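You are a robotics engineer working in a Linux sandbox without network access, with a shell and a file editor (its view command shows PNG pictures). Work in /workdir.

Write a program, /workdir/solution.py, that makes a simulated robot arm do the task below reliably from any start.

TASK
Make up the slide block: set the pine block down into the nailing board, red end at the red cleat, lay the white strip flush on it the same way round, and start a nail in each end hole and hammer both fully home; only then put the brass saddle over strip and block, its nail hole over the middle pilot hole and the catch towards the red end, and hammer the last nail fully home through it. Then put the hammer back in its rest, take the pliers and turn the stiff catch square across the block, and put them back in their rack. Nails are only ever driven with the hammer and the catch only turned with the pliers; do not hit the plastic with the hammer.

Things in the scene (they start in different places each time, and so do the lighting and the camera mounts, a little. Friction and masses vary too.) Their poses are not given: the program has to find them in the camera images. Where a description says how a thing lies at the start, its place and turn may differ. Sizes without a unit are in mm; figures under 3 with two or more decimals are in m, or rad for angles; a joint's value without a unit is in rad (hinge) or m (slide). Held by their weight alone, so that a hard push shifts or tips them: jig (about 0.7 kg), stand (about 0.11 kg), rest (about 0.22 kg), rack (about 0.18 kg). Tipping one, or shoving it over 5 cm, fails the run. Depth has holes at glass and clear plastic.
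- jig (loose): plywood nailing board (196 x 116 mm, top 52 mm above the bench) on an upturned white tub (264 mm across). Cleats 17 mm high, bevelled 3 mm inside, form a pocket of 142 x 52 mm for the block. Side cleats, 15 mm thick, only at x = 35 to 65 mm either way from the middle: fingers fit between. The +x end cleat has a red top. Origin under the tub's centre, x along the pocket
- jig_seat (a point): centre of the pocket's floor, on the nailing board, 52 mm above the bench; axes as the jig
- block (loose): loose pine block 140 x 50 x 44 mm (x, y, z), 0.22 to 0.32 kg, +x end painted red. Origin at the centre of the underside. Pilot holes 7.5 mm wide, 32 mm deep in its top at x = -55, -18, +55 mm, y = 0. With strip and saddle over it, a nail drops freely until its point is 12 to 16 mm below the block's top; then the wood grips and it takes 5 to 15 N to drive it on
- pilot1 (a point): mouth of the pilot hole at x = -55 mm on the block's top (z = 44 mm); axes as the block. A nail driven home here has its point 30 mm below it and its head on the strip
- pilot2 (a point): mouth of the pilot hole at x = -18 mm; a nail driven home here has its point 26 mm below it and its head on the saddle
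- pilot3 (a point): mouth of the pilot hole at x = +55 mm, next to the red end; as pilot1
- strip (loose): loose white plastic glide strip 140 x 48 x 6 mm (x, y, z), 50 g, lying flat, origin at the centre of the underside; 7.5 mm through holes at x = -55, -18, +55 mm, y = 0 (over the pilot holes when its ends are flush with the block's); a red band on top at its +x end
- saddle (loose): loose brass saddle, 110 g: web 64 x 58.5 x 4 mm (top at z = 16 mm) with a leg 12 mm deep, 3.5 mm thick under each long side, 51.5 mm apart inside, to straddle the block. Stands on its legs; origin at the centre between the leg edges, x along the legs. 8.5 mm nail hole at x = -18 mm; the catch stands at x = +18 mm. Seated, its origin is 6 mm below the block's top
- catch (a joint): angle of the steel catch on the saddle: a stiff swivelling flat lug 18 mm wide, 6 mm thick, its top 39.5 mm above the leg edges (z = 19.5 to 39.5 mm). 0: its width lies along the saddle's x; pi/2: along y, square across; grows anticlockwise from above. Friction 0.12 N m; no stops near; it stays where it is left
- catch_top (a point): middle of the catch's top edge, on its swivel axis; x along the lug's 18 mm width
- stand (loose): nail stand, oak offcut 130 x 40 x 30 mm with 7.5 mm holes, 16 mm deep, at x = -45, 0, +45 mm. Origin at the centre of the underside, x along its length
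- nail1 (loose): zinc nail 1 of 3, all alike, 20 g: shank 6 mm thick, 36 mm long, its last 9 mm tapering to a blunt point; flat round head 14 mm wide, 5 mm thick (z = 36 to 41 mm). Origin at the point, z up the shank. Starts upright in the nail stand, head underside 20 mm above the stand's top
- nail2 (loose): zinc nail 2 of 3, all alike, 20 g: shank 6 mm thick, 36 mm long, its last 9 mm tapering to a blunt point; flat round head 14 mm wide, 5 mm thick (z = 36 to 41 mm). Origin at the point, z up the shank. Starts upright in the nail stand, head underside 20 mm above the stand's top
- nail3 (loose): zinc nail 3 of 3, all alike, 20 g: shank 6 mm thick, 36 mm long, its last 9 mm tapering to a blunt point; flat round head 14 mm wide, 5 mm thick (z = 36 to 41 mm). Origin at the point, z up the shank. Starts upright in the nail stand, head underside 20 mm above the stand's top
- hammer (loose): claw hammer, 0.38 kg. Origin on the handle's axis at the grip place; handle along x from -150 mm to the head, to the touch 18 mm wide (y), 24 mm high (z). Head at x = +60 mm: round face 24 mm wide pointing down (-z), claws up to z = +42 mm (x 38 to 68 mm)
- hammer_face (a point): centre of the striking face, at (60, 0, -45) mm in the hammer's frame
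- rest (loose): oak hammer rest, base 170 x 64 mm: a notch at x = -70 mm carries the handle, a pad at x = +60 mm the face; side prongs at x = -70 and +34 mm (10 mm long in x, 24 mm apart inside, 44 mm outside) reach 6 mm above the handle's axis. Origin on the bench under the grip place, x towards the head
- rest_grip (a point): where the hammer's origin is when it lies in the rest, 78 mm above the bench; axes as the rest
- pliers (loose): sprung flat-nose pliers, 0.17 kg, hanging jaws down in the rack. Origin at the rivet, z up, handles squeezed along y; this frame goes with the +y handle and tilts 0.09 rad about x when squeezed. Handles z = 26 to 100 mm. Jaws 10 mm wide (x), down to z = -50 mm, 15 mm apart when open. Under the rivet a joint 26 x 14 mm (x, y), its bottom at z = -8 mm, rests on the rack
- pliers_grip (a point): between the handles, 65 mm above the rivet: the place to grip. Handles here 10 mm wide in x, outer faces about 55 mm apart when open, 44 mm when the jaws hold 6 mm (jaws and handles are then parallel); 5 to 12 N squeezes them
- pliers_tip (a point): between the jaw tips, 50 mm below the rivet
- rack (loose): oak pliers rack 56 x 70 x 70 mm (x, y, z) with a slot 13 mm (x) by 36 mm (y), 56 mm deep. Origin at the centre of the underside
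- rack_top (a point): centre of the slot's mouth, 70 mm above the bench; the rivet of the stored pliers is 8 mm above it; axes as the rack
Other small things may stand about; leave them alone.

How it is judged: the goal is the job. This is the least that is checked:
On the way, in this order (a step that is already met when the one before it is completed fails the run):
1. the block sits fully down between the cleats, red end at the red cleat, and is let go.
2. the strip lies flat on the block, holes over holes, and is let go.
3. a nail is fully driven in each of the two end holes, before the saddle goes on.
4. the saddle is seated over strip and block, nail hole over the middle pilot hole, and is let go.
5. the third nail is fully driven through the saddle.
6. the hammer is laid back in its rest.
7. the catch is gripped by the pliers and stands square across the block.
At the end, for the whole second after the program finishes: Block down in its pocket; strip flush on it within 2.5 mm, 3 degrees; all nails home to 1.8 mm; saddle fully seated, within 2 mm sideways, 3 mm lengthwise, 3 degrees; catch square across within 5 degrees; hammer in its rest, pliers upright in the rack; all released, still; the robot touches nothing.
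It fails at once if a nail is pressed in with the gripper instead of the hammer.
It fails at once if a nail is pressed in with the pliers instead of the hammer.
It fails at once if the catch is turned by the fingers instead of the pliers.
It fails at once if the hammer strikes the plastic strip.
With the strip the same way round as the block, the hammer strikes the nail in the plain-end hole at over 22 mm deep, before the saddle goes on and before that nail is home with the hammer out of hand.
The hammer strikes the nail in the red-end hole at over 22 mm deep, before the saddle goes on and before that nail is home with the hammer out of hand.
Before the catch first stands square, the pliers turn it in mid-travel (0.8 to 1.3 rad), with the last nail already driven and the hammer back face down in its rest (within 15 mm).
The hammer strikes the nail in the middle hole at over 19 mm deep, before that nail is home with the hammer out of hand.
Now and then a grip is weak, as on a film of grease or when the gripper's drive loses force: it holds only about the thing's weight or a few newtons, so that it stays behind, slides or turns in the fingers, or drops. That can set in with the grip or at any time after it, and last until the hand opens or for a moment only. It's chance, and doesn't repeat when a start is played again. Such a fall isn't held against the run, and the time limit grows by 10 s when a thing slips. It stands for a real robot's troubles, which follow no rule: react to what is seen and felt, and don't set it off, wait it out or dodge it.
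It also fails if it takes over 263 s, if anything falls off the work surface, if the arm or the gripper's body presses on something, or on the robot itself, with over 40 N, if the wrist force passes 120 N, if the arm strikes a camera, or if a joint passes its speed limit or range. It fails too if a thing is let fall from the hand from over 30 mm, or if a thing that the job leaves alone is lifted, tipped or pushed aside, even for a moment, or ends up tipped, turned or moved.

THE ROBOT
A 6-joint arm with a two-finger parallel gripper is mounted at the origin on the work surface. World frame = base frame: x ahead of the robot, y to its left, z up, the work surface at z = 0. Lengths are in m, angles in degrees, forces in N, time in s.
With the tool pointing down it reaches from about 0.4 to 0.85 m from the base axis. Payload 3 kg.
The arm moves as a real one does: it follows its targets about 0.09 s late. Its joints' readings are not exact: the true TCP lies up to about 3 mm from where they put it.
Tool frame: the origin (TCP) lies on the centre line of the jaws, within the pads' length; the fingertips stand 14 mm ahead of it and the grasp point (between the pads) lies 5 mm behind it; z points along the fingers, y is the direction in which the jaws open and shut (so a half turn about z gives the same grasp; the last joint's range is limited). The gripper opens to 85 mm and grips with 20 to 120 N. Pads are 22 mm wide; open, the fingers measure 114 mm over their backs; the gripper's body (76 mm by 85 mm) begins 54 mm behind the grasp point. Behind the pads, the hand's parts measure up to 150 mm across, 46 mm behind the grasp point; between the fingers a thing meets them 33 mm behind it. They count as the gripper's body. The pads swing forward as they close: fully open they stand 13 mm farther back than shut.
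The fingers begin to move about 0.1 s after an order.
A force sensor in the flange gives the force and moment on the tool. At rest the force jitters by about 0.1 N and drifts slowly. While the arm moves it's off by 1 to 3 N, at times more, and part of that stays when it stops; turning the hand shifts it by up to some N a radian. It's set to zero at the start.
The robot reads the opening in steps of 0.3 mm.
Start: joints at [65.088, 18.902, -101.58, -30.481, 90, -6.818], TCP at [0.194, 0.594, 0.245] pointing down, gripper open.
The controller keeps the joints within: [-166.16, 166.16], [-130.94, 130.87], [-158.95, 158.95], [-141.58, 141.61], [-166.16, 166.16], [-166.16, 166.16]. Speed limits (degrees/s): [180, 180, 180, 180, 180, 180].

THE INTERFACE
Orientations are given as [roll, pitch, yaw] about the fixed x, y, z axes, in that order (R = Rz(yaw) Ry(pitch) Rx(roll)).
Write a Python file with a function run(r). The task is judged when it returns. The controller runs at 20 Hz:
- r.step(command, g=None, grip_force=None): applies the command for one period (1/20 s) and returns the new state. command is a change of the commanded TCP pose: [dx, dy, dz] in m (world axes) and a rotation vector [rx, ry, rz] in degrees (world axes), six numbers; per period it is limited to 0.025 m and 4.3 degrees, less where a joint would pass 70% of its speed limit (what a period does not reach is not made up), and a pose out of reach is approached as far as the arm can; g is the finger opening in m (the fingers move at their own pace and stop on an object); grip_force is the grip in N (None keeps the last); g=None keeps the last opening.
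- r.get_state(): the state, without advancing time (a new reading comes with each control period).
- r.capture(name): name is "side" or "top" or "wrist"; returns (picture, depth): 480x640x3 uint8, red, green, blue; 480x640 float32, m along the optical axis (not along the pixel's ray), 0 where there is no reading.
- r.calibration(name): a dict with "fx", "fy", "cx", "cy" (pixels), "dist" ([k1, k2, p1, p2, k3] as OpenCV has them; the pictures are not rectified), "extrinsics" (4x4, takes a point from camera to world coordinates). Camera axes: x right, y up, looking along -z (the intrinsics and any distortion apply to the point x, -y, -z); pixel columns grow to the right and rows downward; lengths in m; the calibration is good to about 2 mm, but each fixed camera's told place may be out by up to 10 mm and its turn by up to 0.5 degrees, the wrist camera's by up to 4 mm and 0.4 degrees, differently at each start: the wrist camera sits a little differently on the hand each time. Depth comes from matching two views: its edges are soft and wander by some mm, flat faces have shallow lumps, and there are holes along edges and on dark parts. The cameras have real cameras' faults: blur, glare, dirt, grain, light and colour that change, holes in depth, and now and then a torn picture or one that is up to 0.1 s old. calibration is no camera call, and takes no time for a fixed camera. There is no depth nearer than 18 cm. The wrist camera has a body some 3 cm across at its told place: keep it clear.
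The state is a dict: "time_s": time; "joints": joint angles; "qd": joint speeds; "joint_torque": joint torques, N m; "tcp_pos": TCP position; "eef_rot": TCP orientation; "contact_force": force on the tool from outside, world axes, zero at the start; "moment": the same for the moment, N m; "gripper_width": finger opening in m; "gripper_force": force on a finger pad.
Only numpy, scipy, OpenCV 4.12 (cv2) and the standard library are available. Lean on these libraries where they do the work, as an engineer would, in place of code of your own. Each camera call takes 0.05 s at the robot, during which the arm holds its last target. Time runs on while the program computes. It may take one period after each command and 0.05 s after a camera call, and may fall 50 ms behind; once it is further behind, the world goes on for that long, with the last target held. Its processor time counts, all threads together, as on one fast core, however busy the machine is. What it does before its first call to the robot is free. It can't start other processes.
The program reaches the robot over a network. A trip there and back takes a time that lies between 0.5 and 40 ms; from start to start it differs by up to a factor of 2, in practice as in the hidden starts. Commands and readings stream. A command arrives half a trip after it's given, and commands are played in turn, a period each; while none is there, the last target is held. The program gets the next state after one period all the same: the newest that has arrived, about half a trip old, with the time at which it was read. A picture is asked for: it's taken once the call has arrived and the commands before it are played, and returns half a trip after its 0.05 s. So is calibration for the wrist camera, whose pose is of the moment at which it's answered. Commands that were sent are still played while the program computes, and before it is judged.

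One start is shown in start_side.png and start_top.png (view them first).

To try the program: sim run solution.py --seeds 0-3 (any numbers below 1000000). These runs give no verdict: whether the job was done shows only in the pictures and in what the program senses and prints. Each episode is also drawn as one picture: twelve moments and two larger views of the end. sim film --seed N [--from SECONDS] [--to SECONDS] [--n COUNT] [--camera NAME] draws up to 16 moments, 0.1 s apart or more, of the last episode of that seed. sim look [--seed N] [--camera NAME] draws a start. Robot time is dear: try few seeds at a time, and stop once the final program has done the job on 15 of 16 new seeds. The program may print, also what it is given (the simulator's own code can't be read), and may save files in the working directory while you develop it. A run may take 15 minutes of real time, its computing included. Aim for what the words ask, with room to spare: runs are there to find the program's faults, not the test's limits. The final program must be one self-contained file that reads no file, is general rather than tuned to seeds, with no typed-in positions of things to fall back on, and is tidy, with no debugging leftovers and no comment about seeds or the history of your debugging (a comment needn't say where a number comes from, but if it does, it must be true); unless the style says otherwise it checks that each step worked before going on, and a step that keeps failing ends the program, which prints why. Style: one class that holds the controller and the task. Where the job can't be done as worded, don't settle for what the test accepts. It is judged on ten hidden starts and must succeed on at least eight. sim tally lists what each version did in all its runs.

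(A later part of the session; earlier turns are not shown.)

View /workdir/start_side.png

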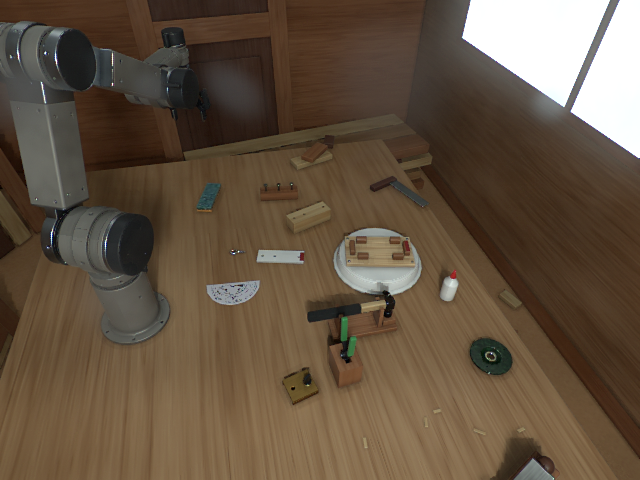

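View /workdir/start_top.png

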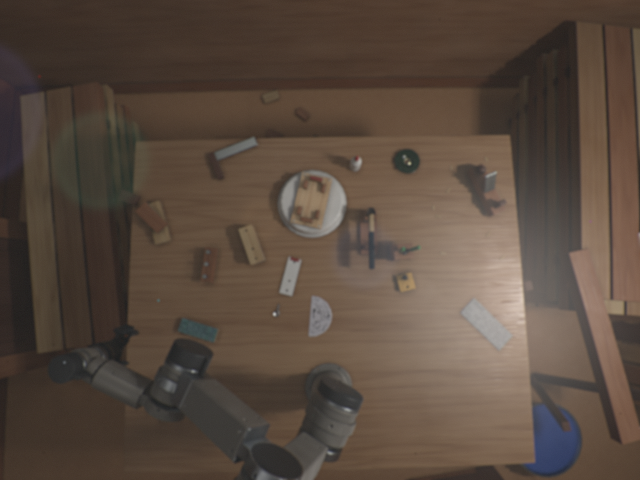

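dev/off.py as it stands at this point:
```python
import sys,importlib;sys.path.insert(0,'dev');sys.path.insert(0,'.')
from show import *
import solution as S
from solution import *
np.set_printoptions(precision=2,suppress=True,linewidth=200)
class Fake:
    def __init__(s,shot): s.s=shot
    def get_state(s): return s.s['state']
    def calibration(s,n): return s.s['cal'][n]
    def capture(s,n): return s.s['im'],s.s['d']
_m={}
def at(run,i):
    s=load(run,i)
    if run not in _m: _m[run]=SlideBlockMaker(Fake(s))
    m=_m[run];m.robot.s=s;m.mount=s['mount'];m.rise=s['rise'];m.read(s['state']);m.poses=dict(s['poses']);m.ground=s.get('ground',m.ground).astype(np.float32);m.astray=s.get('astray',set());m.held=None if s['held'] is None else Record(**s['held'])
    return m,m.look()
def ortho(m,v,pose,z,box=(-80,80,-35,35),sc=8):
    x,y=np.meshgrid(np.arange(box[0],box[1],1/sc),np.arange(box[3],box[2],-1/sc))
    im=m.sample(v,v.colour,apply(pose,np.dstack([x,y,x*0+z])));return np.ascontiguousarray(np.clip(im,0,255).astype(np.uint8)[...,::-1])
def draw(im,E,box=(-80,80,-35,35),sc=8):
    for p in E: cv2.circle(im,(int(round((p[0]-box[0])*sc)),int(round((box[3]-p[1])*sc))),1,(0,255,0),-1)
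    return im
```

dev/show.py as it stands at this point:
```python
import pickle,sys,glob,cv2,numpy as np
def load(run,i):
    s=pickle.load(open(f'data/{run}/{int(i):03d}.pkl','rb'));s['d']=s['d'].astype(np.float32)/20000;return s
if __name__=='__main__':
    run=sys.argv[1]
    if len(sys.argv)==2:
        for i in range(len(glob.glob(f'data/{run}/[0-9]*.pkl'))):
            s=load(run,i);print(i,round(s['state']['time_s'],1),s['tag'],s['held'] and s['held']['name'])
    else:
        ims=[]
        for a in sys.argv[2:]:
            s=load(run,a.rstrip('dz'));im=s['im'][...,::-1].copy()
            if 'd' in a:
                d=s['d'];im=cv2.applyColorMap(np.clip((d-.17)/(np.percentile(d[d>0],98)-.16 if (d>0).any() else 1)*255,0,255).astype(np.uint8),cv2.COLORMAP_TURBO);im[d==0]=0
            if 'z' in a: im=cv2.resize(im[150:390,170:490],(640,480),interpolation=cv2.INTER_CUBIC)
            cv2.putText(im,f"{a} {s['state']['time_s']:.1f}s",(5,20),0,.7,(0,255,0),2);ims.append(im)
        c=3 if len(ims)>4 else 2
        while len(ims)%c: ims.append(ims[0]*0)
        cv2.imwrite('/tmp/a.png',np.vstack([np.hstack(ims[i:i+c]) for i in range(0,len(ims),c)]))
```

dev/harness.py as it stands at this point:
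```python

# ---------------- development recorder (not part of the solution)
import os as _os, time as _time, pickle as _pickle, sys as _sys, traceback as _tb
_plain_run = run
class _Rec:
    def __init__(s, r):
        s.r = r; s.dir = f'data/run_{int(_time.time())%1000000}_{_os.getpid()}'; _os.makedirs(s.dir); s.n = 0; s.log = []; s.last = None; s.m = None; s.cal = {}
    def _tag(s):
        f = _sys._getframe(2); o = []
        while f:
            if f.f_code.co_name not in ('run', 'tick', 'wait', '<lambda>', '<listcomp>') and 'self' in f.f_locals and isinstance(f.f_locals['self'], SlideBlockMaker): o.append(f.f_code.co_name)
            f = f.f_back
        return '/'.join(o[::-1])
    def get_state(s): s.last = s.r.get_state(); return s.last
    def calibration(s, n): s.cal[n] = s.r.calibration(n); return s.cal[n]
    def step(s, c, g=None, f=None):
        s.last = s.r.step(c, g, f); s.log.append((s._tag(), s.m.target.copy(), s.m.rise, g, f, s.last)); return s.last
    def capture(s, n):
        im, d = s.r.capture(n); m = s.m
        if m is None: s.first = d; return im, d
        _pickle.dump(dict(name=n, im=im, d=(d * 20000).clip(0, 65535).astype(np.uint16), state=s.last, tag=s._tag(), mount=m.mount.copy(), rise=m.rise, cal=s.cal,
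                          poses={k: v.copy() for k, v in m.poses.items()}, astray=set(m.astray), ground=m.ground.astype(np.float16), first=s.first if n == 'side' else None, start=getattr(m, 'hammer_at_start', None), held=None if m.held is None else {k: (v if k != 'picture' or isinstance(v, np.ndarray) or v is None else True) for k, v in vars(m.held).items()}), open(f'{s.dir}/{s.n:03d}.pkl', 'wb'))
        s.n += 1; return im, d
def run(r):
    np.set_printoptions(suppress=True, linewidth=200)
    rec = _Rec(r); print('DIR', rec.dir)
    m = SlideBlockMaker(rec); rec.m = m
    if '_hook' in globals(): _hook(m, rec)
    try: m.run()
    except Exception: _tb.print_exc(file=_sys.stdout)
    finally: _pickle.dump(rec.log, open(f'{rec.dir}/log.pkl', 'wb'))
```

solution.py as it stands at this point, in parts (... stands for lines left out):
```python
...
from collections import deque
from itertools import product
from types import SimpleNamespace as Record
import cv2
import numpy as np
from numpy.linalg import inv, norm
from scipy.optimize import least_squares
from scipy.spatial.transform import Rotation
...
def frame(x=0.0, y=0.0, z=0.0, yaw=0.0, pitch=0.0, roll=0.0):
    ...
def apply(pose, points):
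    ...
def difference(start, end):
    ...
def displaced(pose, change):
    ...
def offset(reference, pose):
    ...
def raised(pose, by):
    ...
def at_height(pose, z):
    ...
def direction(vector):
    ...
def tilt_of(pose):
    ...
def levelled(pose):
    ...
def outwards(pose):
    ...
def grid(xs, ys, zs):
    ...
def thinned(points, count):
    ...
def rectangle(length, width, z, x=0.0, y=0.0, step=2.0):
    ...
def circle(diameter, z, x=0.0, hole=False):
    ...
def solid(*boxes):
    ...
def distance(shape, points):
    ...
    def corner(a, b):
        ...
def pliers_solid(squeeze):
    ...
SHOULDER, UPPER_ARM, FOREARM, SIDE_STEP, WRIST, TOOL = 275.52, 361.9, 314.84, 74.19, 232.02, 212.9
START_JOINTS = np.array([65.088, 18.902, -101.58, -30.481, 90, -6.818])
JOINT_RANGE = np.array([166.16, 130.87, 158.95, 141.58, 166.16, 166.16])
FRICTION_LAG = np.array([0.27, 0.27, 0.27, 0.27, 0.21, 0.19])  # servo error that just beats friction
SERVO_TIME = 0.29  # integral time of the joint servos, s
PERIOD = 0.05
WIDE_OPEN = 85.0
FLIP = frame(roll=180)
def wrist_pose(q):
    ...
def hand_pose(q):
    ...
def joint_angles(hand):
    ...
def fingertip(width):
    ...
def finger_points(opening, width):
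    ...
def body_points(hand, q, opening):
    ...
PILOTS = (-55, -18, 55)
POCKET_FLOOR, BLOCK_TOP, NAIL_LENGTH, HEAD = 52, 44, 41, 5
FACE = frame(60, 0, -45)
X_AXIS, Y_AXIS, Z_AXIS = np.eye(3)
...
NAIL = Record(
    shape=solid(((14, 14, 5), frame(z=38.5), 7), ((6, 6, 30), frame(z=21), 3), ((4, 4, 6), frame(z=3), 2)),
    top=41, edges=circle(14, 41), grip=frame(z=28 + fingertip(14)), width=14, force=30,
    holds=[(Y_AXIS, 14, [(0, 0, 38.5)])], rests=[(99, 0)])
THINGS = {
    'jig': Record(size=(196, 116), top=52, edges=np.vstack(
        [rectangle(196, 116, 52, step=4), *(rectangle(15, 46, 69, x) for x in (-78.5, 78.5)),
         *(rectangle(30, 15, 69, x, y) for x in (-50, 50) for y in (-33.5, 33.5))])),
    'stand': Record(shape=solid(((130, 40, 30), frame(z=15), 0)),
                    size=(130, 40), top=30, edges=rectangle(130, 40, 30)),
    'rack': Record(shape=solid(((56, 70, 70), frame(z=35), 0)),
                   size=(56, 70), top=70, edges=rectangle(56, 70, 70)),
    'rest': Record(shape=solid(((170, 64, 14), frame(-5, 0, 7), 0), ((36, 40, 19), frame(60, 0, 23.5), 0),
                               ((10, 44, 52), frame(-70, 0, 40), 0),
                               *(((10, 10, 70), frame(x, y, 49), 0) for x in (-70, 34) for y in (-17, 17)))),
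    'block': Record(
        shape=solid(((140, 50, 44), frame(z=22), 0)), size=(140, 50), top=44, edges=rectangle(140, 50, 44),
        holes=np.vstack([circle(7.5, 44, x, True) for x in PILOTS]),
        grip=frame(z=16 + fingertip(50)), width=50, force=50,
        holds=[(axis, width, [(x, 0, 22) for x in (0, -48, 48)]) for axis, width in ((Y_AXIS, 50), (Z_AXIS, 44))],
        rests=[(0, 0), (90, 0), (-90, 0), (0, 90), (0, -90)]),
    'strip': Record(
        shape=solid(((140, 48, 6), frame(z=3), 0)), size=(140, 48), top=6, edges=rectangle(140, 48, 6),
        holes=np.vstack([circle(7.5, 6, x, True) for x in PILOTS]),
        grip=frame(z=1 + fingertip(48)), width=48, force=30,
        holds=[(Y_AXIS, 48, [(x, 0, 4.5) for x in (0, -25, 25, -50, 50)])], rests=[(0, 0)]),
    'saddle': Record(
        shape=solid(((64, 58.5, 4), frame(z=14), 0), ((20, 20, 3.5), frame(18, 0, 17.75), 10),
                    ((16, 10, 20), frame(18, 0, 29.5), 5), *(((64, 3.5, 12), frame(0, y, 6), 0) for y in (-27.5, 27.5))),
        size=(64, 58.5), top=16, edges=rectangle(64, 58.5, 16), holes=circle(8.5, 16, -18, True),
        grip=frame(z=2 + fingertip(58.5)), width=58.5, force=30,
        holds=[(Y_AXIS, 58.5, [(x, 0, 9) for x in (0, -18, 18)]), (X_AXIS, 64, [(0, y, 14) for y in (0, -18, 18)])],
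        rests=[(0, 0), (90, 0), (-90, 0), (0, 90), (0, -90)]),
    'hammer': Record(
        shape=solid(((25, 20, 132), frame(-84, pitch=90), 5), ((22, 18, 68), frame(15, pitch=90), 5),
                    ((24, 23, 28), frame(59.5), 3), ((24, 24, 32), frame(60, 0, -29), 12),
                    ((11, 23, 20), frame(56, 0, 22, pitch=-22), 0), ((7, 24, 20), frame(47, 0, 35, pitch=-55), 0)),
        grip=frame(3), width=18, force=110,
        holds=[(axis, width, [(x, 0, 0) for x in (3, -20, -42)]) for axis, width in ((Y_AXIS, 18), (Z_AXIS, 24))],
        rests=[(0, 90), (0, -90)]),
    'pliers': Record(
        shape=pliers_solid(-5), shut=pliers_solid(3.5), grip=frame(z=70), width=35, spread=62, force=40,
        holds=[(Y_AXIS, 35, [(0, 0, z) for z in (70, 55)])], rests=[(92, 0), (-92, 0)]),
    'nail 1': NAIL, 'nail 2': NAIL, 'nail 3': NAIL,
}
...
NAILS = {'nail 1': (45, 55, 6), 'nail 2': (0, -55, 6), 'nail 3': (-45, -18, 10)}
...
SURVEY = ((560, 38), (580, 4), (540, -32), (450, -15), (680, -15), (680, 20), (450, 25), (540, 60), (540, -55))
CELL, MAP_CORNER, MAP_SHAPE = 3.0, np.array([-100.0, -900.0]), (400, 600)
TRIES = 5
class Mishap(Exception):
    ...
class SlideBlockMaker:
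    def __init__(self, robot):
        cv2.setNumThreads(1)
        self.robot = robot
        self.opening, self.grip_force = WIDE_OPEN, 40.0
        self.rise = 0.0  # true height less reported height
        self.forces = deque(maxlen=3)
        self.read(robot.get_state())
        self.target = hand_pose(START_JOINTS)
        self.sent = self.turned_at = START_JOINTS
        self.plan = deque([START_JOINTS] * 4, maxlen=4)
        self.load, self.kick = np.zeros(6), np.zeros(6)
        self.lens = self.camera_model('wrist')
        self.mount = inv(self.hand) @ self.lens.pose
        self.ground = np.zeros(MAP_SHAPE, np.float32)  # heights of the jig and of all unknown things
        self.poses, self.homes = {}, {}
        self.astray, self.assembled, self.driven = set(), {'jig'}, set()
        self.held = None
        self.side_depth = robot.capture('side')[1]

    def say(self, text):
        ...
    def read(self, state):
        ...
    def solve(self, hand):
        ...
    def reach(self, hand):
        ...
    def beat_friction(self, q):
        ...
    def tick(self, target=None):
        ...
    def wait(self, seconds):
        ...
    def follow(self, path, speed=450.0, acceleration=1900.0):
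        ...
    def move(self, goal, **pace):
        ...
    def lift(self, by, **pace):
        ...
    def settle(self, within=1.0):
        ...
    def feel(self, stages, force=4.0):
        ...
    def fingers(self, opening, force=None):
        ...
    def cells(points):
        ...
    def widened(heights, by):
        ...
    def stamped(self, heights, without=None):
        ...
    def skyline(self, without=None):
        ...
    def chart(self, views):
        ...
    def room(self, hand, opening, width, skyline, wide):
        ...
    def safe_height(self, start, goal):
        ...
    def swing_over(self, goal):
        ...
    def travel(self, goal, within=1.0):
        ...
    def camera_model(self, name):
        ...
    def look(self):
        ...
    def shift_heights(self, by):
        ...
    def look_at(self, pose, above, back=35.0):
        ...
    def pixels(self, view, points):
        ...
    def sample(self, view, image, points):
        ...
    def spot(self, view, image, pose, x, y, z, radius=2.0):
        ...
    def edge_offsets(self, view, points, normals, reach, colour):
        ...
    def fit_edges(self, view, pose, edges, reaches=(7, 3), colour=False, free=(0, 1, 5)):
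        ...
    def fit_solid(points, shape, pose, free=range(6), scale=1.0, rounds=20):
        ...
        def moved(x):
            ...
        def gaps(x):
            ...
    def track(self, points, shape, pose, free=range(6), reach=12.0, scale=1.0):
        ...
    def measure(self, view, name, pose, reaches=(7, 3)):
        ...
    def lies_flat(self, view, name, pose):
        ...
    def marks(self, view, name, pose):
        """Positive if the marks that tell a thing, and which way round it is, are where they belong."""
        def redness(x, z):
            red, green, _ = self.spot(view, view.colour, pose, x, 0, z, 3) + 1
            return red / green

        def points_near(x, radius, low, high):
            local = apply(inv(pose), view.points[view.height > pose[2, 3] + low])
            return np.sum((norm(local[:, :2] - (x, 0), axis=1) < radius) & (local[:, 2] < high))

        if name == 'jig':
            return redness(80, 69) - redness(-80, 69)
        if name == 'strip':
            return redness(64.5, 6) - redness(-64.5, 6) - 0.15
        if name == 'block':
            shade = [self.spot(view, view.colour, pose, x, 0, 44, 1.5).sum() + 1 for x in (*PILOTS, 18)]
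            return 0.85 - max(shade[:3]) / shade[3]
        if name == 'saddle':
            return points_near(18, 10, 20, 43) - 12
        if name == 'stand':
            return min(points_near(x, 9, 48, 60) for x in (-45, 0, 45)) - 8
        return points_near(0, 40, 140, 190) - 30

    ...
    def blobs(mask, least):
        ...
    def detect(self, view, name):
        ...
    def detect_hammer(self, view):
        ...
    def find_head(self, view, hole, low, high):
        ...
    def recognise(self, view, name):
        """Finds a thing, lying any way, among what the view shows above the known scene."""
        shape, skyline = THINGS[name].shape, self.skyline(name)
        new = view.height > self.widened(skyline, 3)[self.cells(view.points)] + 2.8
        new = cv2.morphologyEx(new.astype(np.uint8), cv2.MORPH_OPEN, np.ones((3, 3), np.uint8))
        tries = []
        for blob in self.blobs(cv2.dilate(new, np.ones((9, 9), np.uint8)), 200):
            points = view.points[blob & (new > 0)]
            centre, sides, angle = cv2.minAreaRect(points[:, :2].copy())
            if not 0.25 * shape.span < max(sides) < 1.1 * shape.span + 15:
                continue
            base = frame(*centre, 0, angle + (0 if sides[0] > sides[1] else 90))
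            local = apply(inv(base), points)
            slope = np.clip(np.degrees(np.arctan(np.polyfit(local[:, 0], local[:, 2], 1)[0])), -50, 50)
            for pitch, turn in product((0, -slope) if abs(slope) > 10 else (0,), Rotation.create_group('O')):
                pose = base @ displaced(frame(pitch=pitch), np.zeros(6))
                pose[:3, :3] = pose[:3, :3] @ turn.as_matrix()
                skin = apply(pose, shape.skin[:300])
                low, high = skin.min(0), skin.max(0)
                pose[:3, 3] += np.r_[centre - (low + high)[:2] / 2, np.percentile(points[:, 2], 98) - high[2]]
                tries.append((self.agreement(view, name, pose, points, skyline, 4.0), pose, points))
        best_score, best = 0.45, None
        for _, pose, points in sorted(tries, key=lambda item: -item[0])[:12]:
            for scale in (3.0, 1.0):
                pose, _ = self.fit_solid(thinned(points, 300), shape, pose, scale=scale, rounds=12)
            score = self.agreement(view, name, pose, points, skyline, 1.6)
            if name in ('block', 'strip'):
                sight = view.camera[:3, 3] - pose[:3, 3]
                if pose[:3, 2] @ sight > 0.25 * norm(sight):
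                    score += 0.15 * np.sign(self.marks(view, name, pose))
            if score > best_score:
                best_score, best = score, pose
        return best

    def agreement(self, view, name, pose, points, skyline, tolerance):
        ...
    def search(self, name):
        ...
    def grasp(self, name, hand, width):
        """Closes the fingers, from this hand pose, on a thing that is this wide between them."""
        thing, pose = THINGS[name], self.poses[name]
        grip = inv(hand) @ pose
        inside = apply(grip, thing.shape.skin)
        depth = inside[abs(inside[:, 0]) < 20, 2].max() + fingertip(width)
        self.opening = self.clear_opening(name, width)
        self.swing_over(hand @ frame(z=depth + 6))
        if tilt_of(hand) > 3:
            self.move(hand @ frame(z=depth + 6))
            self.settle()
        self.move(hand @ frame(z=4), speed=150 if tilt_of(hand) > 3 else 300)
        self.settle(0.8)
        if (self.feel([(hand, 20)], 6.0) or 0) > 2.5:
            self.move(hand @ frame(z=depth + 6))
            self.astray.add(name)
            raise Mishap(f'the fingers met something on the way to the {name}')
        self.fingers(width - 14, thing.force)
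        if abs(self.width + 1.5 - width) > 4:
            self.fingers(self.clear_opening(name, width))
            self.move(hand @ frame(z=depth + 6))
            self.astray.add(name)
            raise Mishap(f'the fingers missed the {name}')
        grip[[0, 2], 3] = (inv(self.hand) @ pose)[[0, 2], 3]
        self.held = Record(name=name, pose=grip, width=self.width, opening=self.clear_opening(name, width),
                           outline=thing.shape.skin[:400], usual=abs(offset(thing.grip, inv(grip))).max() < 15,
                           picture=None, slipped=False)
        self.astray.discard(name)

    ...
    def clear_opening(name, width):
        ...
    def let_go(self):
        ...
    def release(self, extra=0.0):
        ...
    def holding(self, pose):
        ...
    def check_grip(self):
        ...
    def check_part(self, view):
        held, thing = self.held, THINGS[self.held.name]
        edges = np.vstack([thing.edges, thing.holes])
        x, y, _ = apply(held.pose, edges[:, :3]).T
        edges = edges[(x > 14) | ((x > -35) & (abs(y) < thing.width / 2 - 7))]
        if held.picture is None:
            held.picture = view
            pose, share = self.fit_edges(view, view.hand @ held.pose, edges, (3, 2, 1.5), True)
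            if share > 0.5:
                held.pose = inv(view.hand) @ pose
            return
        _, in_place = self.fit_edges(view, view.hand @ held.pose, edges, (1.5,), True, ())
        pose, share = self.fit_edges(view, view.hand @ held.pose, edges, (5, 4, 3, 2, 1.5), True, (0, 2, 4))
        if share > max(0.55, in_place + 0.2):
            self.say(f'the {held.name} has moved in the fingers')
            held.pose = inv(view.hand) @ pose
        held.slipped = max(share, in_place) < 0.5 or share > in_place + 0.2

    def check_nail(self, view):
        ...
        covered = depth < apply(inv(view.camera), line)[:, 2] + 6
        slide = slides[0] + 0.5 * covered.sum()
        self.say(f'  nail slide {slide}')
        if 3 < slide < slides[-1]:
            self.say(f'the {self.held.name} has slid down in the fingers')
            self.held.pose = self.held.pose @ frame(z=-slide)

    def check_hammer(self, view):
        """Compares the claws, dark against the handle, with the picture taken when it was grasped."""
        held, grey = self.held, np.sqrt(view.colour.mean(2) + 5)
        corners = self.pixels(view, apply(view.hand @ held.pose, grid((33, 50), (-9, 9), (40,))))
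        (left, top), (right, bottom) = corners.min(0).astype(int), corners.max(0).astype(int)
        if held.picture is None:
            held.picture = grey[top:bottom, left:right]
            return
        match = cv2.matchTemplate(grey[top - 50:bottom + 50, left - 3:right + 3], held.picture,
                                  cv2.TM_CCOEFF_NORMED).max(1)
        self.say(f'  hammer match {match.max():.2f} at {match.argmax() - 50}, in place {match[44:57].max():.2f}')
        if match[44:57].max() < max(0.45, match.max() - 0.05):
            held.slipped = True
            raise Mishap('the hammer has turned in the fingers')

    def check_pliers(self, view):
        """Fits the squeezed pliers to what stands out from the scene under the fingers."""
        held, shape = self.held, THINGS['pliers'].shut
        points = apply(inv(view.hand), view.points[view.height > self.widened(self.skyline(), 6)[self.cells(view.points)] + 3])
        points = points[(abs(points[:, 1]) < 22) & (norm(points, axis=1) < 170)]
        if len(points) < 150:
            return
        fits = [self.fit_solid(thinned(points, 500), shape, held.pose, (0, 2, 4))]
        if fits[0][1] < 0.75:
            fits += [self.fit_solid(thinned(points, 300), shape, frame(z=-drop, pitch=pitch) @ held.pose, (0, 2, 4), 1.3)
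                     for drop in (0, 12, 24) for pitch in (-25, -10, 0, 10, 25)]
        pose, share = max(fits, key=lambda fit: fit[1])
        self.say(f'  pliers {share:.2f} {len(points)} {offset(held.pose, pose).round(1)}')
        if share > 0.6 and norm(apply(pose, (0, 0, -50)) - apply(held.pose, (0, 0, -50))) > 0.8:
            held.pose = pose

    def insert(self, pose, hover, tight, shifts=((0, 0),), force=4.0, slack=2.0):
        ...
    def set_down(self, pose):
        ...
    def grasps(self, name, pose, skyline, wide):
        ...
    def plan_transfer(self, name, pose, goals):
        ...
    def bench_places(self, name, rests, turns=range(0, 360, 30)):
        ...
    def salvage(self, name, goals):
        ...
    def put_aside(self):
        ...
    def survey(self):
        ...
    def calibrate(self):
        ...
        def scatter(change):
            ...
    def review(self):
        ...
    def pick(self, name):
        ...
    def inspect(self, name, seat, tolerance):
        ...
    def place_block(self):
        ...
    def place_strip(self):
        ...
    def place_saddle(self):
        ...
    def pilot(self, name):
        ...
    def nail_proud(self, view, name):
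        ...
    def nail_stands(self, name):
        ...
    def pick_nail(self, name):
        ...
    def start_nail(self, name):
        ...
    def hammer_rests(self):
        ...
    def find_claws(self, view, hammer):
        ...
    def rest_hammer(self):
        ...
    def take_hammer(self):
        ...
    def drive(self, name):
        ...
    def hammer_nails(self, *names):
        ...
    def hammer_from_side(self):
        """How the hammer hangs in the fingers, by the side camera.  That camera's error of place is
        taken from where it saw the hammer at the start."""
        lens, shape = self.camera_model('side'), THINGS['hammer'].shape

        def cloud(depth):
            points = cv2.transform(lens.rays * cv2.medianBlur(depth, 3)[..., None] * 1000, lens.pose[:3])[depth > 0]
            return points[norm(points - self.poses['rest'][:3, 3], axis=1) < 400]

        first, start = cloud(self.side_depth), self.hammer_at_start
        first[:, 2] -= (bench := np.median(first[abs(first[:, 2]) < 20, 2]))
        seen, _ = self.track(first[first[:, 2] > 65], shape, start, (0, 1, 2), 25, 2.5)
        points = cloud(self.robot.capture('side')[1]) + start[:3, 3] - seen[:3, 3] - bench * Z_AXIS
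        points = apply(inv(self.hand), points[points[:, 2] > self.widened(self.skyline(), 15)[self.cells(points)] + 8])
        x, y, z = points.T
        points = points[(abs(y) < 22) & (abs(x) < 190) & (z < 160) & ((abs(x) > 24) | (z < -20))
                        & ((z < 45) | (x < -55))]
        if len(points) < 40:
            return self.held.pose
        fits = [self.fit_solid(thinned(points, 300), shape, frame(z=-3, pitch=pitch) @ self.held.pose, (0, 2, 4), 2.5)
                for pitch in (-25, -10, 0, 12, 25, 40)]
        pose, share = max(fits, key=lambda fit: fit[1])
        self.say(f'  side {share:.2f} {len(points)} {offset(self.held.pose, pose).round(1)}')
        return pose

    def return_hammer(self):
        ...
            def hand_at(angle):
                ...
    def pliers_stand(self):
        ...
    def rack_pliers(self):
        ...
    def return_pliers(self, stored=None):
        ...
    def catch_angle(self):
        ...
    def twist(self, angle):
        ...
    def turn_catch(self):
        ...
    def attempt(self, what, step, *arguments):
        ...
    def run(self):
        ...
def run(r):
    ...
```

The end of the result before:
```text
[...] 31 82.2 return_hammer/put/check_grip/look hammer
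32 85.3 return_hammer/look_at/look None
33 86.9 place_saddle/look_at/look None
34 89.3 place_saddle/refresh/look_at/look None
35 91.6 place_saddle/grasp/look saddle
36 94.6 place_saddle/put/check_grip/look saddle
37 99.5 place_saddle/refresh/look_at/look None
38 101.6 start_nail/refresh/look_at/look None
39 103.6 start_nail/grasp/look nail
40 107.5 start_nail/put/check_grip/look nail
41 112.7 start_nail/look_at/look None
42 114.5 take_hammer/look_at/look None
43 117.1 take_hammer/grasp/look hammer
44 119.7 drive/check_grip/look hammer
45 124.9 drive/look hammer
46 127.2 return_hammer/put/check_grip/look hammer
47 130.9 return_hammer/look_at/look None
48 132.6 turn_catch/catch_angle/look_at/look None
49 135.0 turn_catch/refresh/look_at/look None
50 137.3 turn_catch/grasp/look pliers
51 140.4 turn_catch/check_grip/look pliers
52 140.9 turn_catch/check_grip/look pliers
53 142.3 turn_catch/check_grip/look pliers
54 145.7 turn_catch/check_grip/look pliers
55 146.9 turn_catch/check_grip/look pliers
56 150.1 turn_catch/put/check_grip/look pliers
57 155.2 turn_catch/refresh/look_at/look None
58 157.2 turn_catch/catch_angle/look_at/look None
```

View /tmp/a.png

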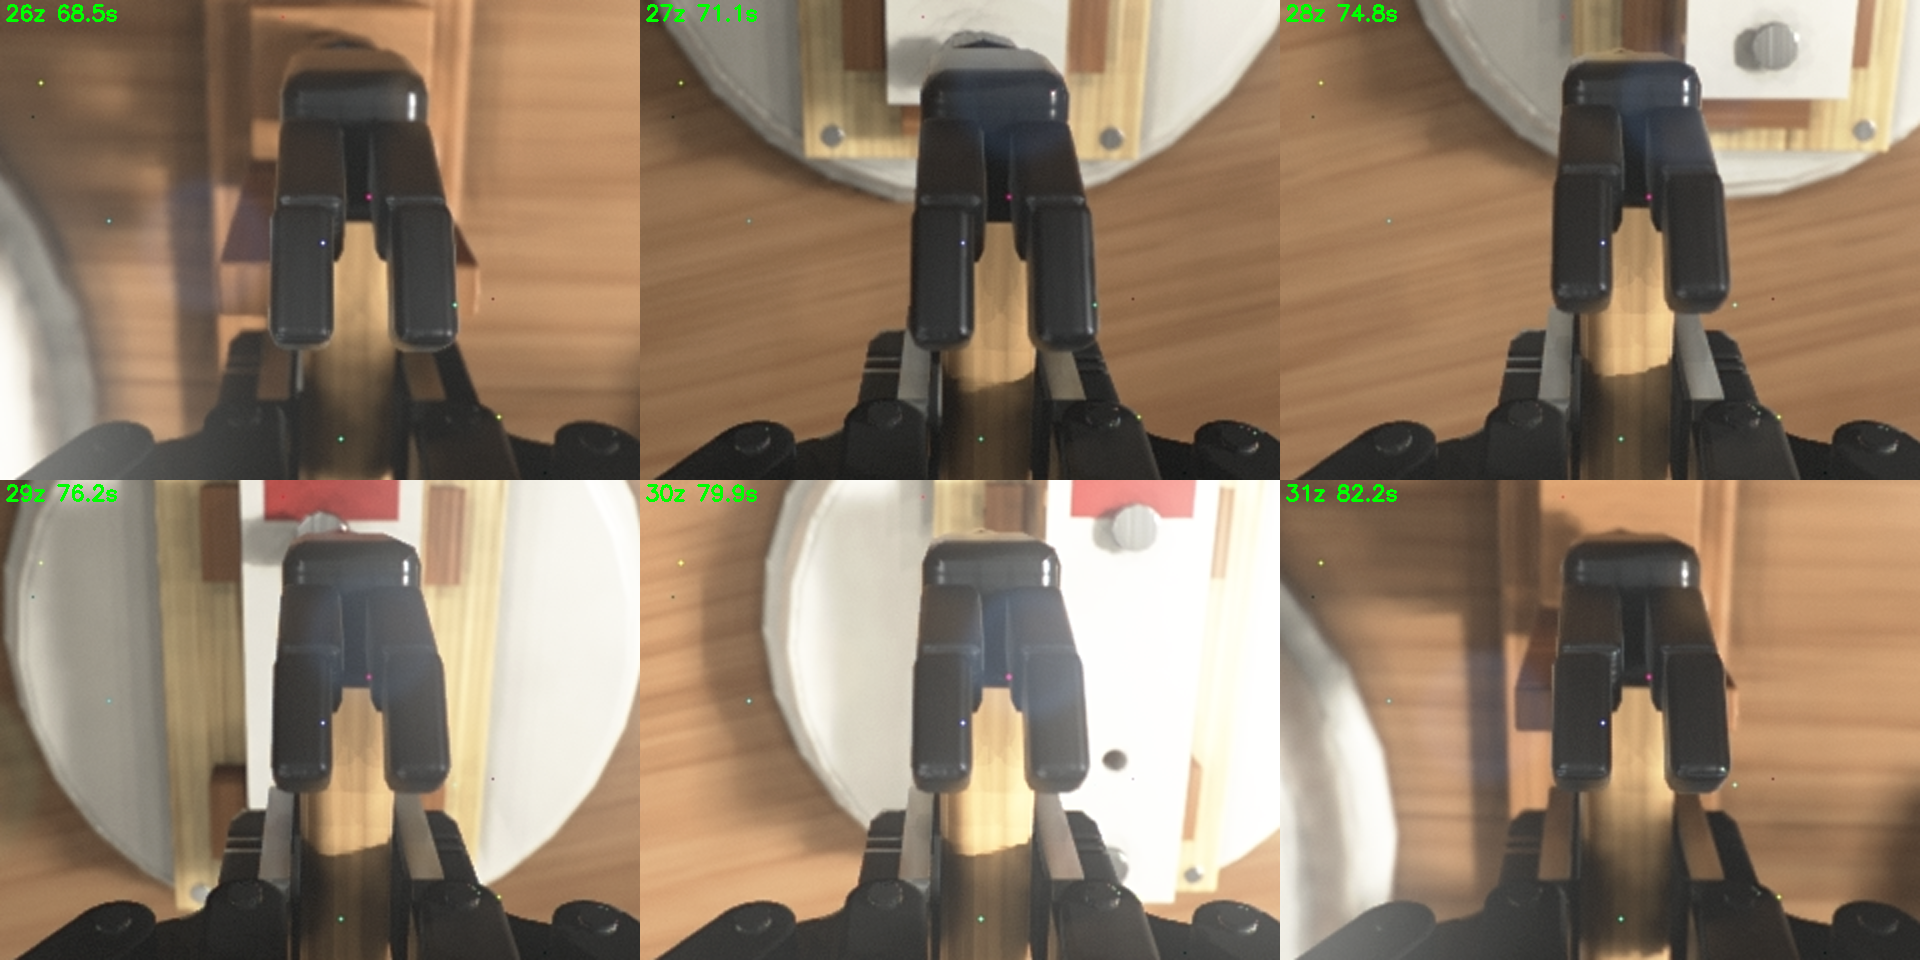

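```bash
cd /workdir && cat > /tmp/t.py <<'E'
import sys;sys.path.insert(0,'dev')
from off import *
for run,ids in (('s1',(26,27,28,29,30,31,43,44,45,46)),('s2',(26,27,28,29,30,31,43,44,45,46)),('s4',(26,27,28,29,30,31))):
    for i in ids:
        m,v=at(run,i)
        xs=np.arange(36,58,0.2)
        line=apply(v.hand@m.held.pose,grid(xs,(-1,0,1),(11,))).reshape(3,-1,3)
        c=m.sample(v,v.colour,line).mean(0)
        w=np.log(c[:,0]+10)
        g=-np.gradient(w)
        k=g.argmax()
        w2=c[:,0]-c[:,2];g2=-np.gradient(w2)
        print(run,i,'%.1f %.2f'%(xs[k],g[k]),'second %.2f'%np.delete(g,range(max(k-8,0),min(k+9,len(g)))).max(),'| %.1f %.1f'%(xs[g2.argmax()],g2.max()), m.held.pose[:3,3])
E
python3 /tmp/t.py; python3 dev/show.py s2 18z 19z 19dz 22z 23z 40z
```

View /tmp/a.png

```text
s1 26 46.2 0.18 second 0.11 | 46.0 6.7 [-7.84  0.    4.92]
s1 27 46.4 0.14 second 0.09 | 46.4 3.1 [-7.84  0.    4.92]
s1 28 46.4 0.14 second 0.09 | 46.4 3.0 [-7.84  0.    4.92]
s1 29 46.4 0.06 second 0.04 | 46.4 2.4 [-7.84  0.    4.92]
s1 30 46.4 0.05 second 0.03 | 41.0 2.0 [-7.84  0.    4.92]
s1 31 46.2 0.17 second 0.12 | 46.0 7.3 [-7.84  0.    4.92]
s1 43 46.2 0.15 second 0.11 | 46.0 6.4 [-7.86  0.    5.6 ]
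s1 44 46.4 0.11 second 0.04 | 46.4 4.1 [-7.86  0.    5.6 ]
s1 45 46.4 0.09 second 0.05 | 46.4 3.2 [-7.86  0.    5.6 ]
s1 46 46.2 0.18 second 0.11 | 46.4 7.1 [-7.86  0.    5.6 ]
s2 26 46.2 0.22 second 0.02 | 45.8 11.2 [-8.08  0.    4.92]
s2 27 46.0 0.26 second 0.02 | 45.8 10.1 [-8.08  0.    4.92]
s2 28 48.4 0.24 second 0.03 | 48.2 10.1 [-8.08  0.    4.92]
s2 29 48.2 0.16 second 0.01 | 48.2 11.1 [-8.08  0.    4.92]
s2 30 48.2 0.17 second 0.01 | 48.2 13.3 [-8.08  0.    4.92]
s2 31 48.4 0.22 second 0.02 | 48.2 11.7 [-8.08  0.    4.92]
s2 43 46.2 0.22 second 0.02 | 46.0 11.0 [-8.04  0.    4.93]
s2 44 46.0 0.23 second 0.01 | 45.8 11.3 [-8.04  0.    4.93]
s2 45 46.0 0.23 second 0.01 | 45.8 11.2 [-8.04  0.    4.93]
s2 46 46.2 0.23 second 0.02 | 46.0 11.9 [-8.04  0.    4.93]
s4 26 41.4 0.30 second 0.10 | 41.0 8.4 [-8.04  0.    4.91]
s4 27 41.2 0.33 second 0.07 | 41.0 7.2 [-8.04  0.    4.91]
s4 28 41.2 0.34 second 0.04 | 41.0 7.4 [-8.04  0.    4.91]
s4 29 41.2 0.34 second 0.04 | 41.0 8.0 [-8.04  0.    4.91]
s4 30 41.2 0.33 second 0.05 | 41.0 7.9 [-8.04  0.    4.91]
s4 31 41.2 0.32 second 0.11 | 41.0 8.5 [-8.04  0.    4.91]
```

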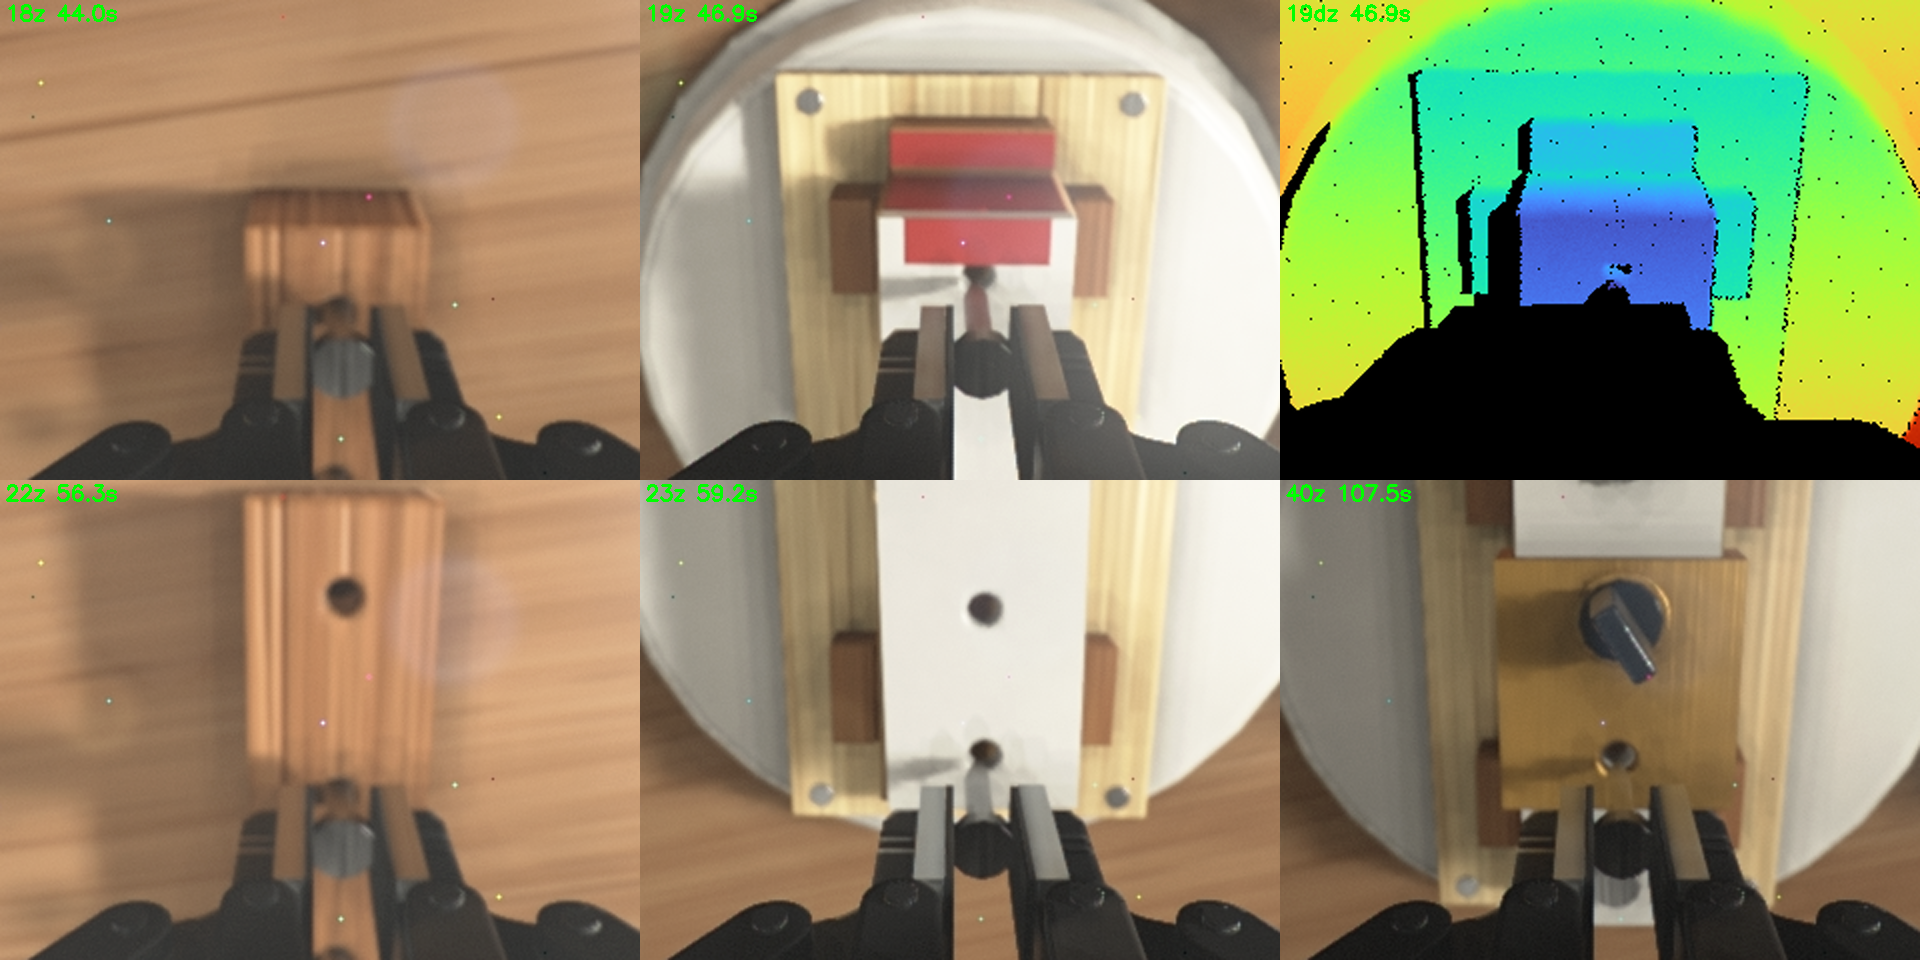

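```bash
cd /workdir && python3 - <<'E'
import re
s=open('solution.py').read()
def rep(a,b):
    global s
    assert s.count(a)==1,(s.count(a),a)
    s=s.replace(a,b)
a=s.index("    def check_hammer(self, view):");b=s.index("    def check_pliers")
s=s[:a]+'''    def check_hammer(self, view):
        """Checks that the bright handle still enters the dark head where it did when it was grasped."""
        held, along = self.held, np.arange(60, 36, -0.2)
        line = apply(view.hand @ held.pose, grid(along, (-1, 0, 1), (11,))).reshape(3, -1, 3)
        steps = np.gradient(np.log(self.sample(view, view.colour, line)[..., 0].mean(0) + 10))
        if held.neck is None:
            held.neck = along[np.argmax(np.where(abs(along - 45) < 3.5, steps, 0))]
        self.say(f'  hammer neck {held.neck:.1f} now {along[steps.argmax()]:.1f} {steps[abs(along - held.neck) < 0.3].max():.2f} {steps.max():.2f}')
        if steps[abs(along - held.neck) < 0.3].max() < max(0.02, 0.35 * steps[abs(along - held.neck) < 4].max()):
            held.slipped = True
            raise Mishap('the hammer has turned in the fingers')

'''+s[b:]
rep('''        if held.picture is None:
            held.picture = view
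''','''        if not held.seen:
            held.seen = True
''')
rep('''        if share > max(0.55, in_place + 0.2):
            self.say(f'the {held.name} has moved in the fingers')
            held.pose = inv(view.hand) @ pose
        held.slipped = max(share, in_place) < 0.5 or share > in_place + 0.2
''','''        moved = share > max(0.55, in_place + 0.2) and abs(offset(view.hand @ held.pose, pose)).max() > 0.8
        self.say(f'  in hand {in_place:.2f} {share:.2f} {offset(view.hand @ held.pose, pose).round(1)}')
        if moved:
            self.say(f'the {held.name} has moved in the fingers')
            held.pose = inv(view.hand) @ pose
        held.slipped = moved or max(share, in_place) < 0.5
''')
rep("picture=None, slipped=False)","seen=False, neck=None, slipped=False)")
rep('''        def redness(x, z):
            red, green, _ = self.spot(view, view.colour, pose, x, 0, z, 3) + 1
            return red / green
''','''        def redder_end(x, z, margin):
            (red, green, _), (other_red, other_green, _) = (
                self.spot(view, view.colour, pose, end, 0, z, 3) + 1 for end in (x, -x))
            return red / green - other_red / other_green - margin if min(green, other_green) > 0 else 0.0
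''')
rep("return redness(80, 69) - redness(-80, 69)","return redder_end(80, 69, 0.1)")
rep("return redness(64.5, 6) - redness(-64.5, 6) - 0.15","return redder_end(64.5, 6, 0.15)")
rep("return 0.85 - max(shade[:3]) / shade[3]","return 0.85 - max(shade[:3]) / shade[3] if min(shade) > 0 else 0.0")
rep("pose = base @ displaced(frame(pitch=pitch), np.zeros(6))","pose = base @ frame(pitch=pitch)")
rep("        self.held = None\n        self.side_depth","        self.held = self.hammer_at_start = None\n        self.side_depth")
rep("        first[:, 2] -= (bench := np.median(first[abs(first[:, 2]) < 20, 2]))\n","        bench = np.median(first[abs(first[:, 2]) < 20, 2])\n        first[:, 2] -= bench\n")
open('solution.py','w').write(s)
E
sed -i "s/{k: (v if k != 'picture' or isinstance(v, np.ndarray) or v is None else True) for k, v in vars(m.held).items()}/dict(vars(m.held))/" dev/harness.py
cat > /tmp/t.py <<'E'
import sys,time;sys.path.insert(0,'dev')
from off import *
for run in ('s1','s2','s3','s4','s5'):
    for i in range(4):
        m,v=at(run,i)
        if not load(run,i)['tag'].startswith('survey'):continue
        t0=time.time();o=[]
        for n in ('jig','block','strip','stand','saddle','rack','hammer'):
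            sc,p=m.detect_hammer(v) if n=='hammer' else m.detect(v,n)
            if p is not None:o.append(f'{n} {sc:.2f} {direction(p[:,0]):.0f} m{m.marks(v,n,p):.2f}')
        print(run,i,'%.2f'%(time.time()-t0),*o,sep=' | ')
E
python3 /tmp/t.py
```

```text
s1 | 0 | 0.07 | block 0.78 5 m0.43 | strip 0.81 13 m0.66 | stand 0.84 180 m78.00
s1 | 1 | 0.12 | jig 0.85 15 m0.32 | strip 0.90 13 m0.97 | hammer 0.95 0 m-30.00
s1 | 2 | 0.10 | saddle 0.90 2 m127.00 | hammer 0.96 0 m-30.00
s1 | 3 | 0.15 | block 0.87 5 m0.31 | strip 0.64 -167 m99.80 | saddle 0.91 3 m141.00 | rack 0.75 180 m714.00 | hammer 0.95 -0 m-30.00
s2 | 0 | 0.09 | block 0.78 -20 m0.39 | strip 0.77 -10 m0.80 | stand 0.76 170 m104.00
s2 | 1 | 0.14 | jig 0.60 -15 m0.23 | block 0.82 -21 m0.37 | stand 0.62 171 m83.00 | hammer 0.96 0 m-30.00
s2 | 2 | 0.11 | saddle 0.82 -9 m122.00 | hammer 0.98 1 m-30.00
s2 | 3 | 0.16 | jig 0.78 -15 m0.41 | block 0.84 -21 m0.16 | saddle 0.90 -7 m154.00 | rack 0.77 173 m463.00 | hammer 0.96 1 m-30.00
s3 | 0 | 0.08 | block 0.70 -12 m0.42 | strip 0.84 -2 m0.99 | stand 0.88 19 m82.00
s3 | 1 | 0.14 | jig 0.75 2 m0.71 | block 0.87 -12 m0.38 | strip 0.72 -1 m1.36 | stand 0.64 20 m82.00 | rack 0.56 8 m214.00
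s3 | 2 | 0.12 | jig 0.75 2 m1.07 | saddle 0.91 12 m140.00 | hammer 0.93 2 m-30.00
s3 | 3 | 0.14 | jig 0.77 2 m1.05 | block 0.93 -12 m0.31 | strip 0.70 -1 m2.05 | saddle 0.89 13 m176.00 | rack 0.69 7 m466.00 | hammer 0.95 3 m-30.00
s4 | 0 | 0.10 | jig 0.68 -15 m0.77 | block 0.77 -4 m0.51 | strip 0.92 8 m1.01 | stand 0.86 8 m99.00
s4 | 1 | 0.15 | jig 0.83 -15 m0.91 | strip 0.77 8 m1.70 | saddle 0.81 -17 m161.00 | rack 0.81 167 m299.00
s4 | 2 | 0.09 | saddle 0.81 -18 m127.00 | rack 0.75 168 m972.00 | hammer 0.98 2 m-30.00
s4 | 3 | 0.10 | jig 0.71 -15 m1.23 | saddle 0.86 -17 m175.00 | hammer 0.97 2 m-30.00
s5 | 0 | 0.06 | block 0.83 -8 m0.46 | strip 0.80 -9 m1.29 | stand 0.92 180 m106.00
s5 | 1 | 0.10 | jig 0.81 -8 m0.88 | block 0.91 -7 m0.35 | stand 0.62 180 m77.00 | rack 0.73 -0 m466.00
s5 | 2 | 0.11 | jig 0.53 172 m100.34 | saddle 0.94 7 m131.00 | rack 0.81 180 m577.00 | hammer 0.96 -3 m-30.00
s5 | 3 | 0.09 | saddle 0.73 7 m173.00 | rack 0.69 180 m963.00 | hammer 0.94 -4 m-30.00
```

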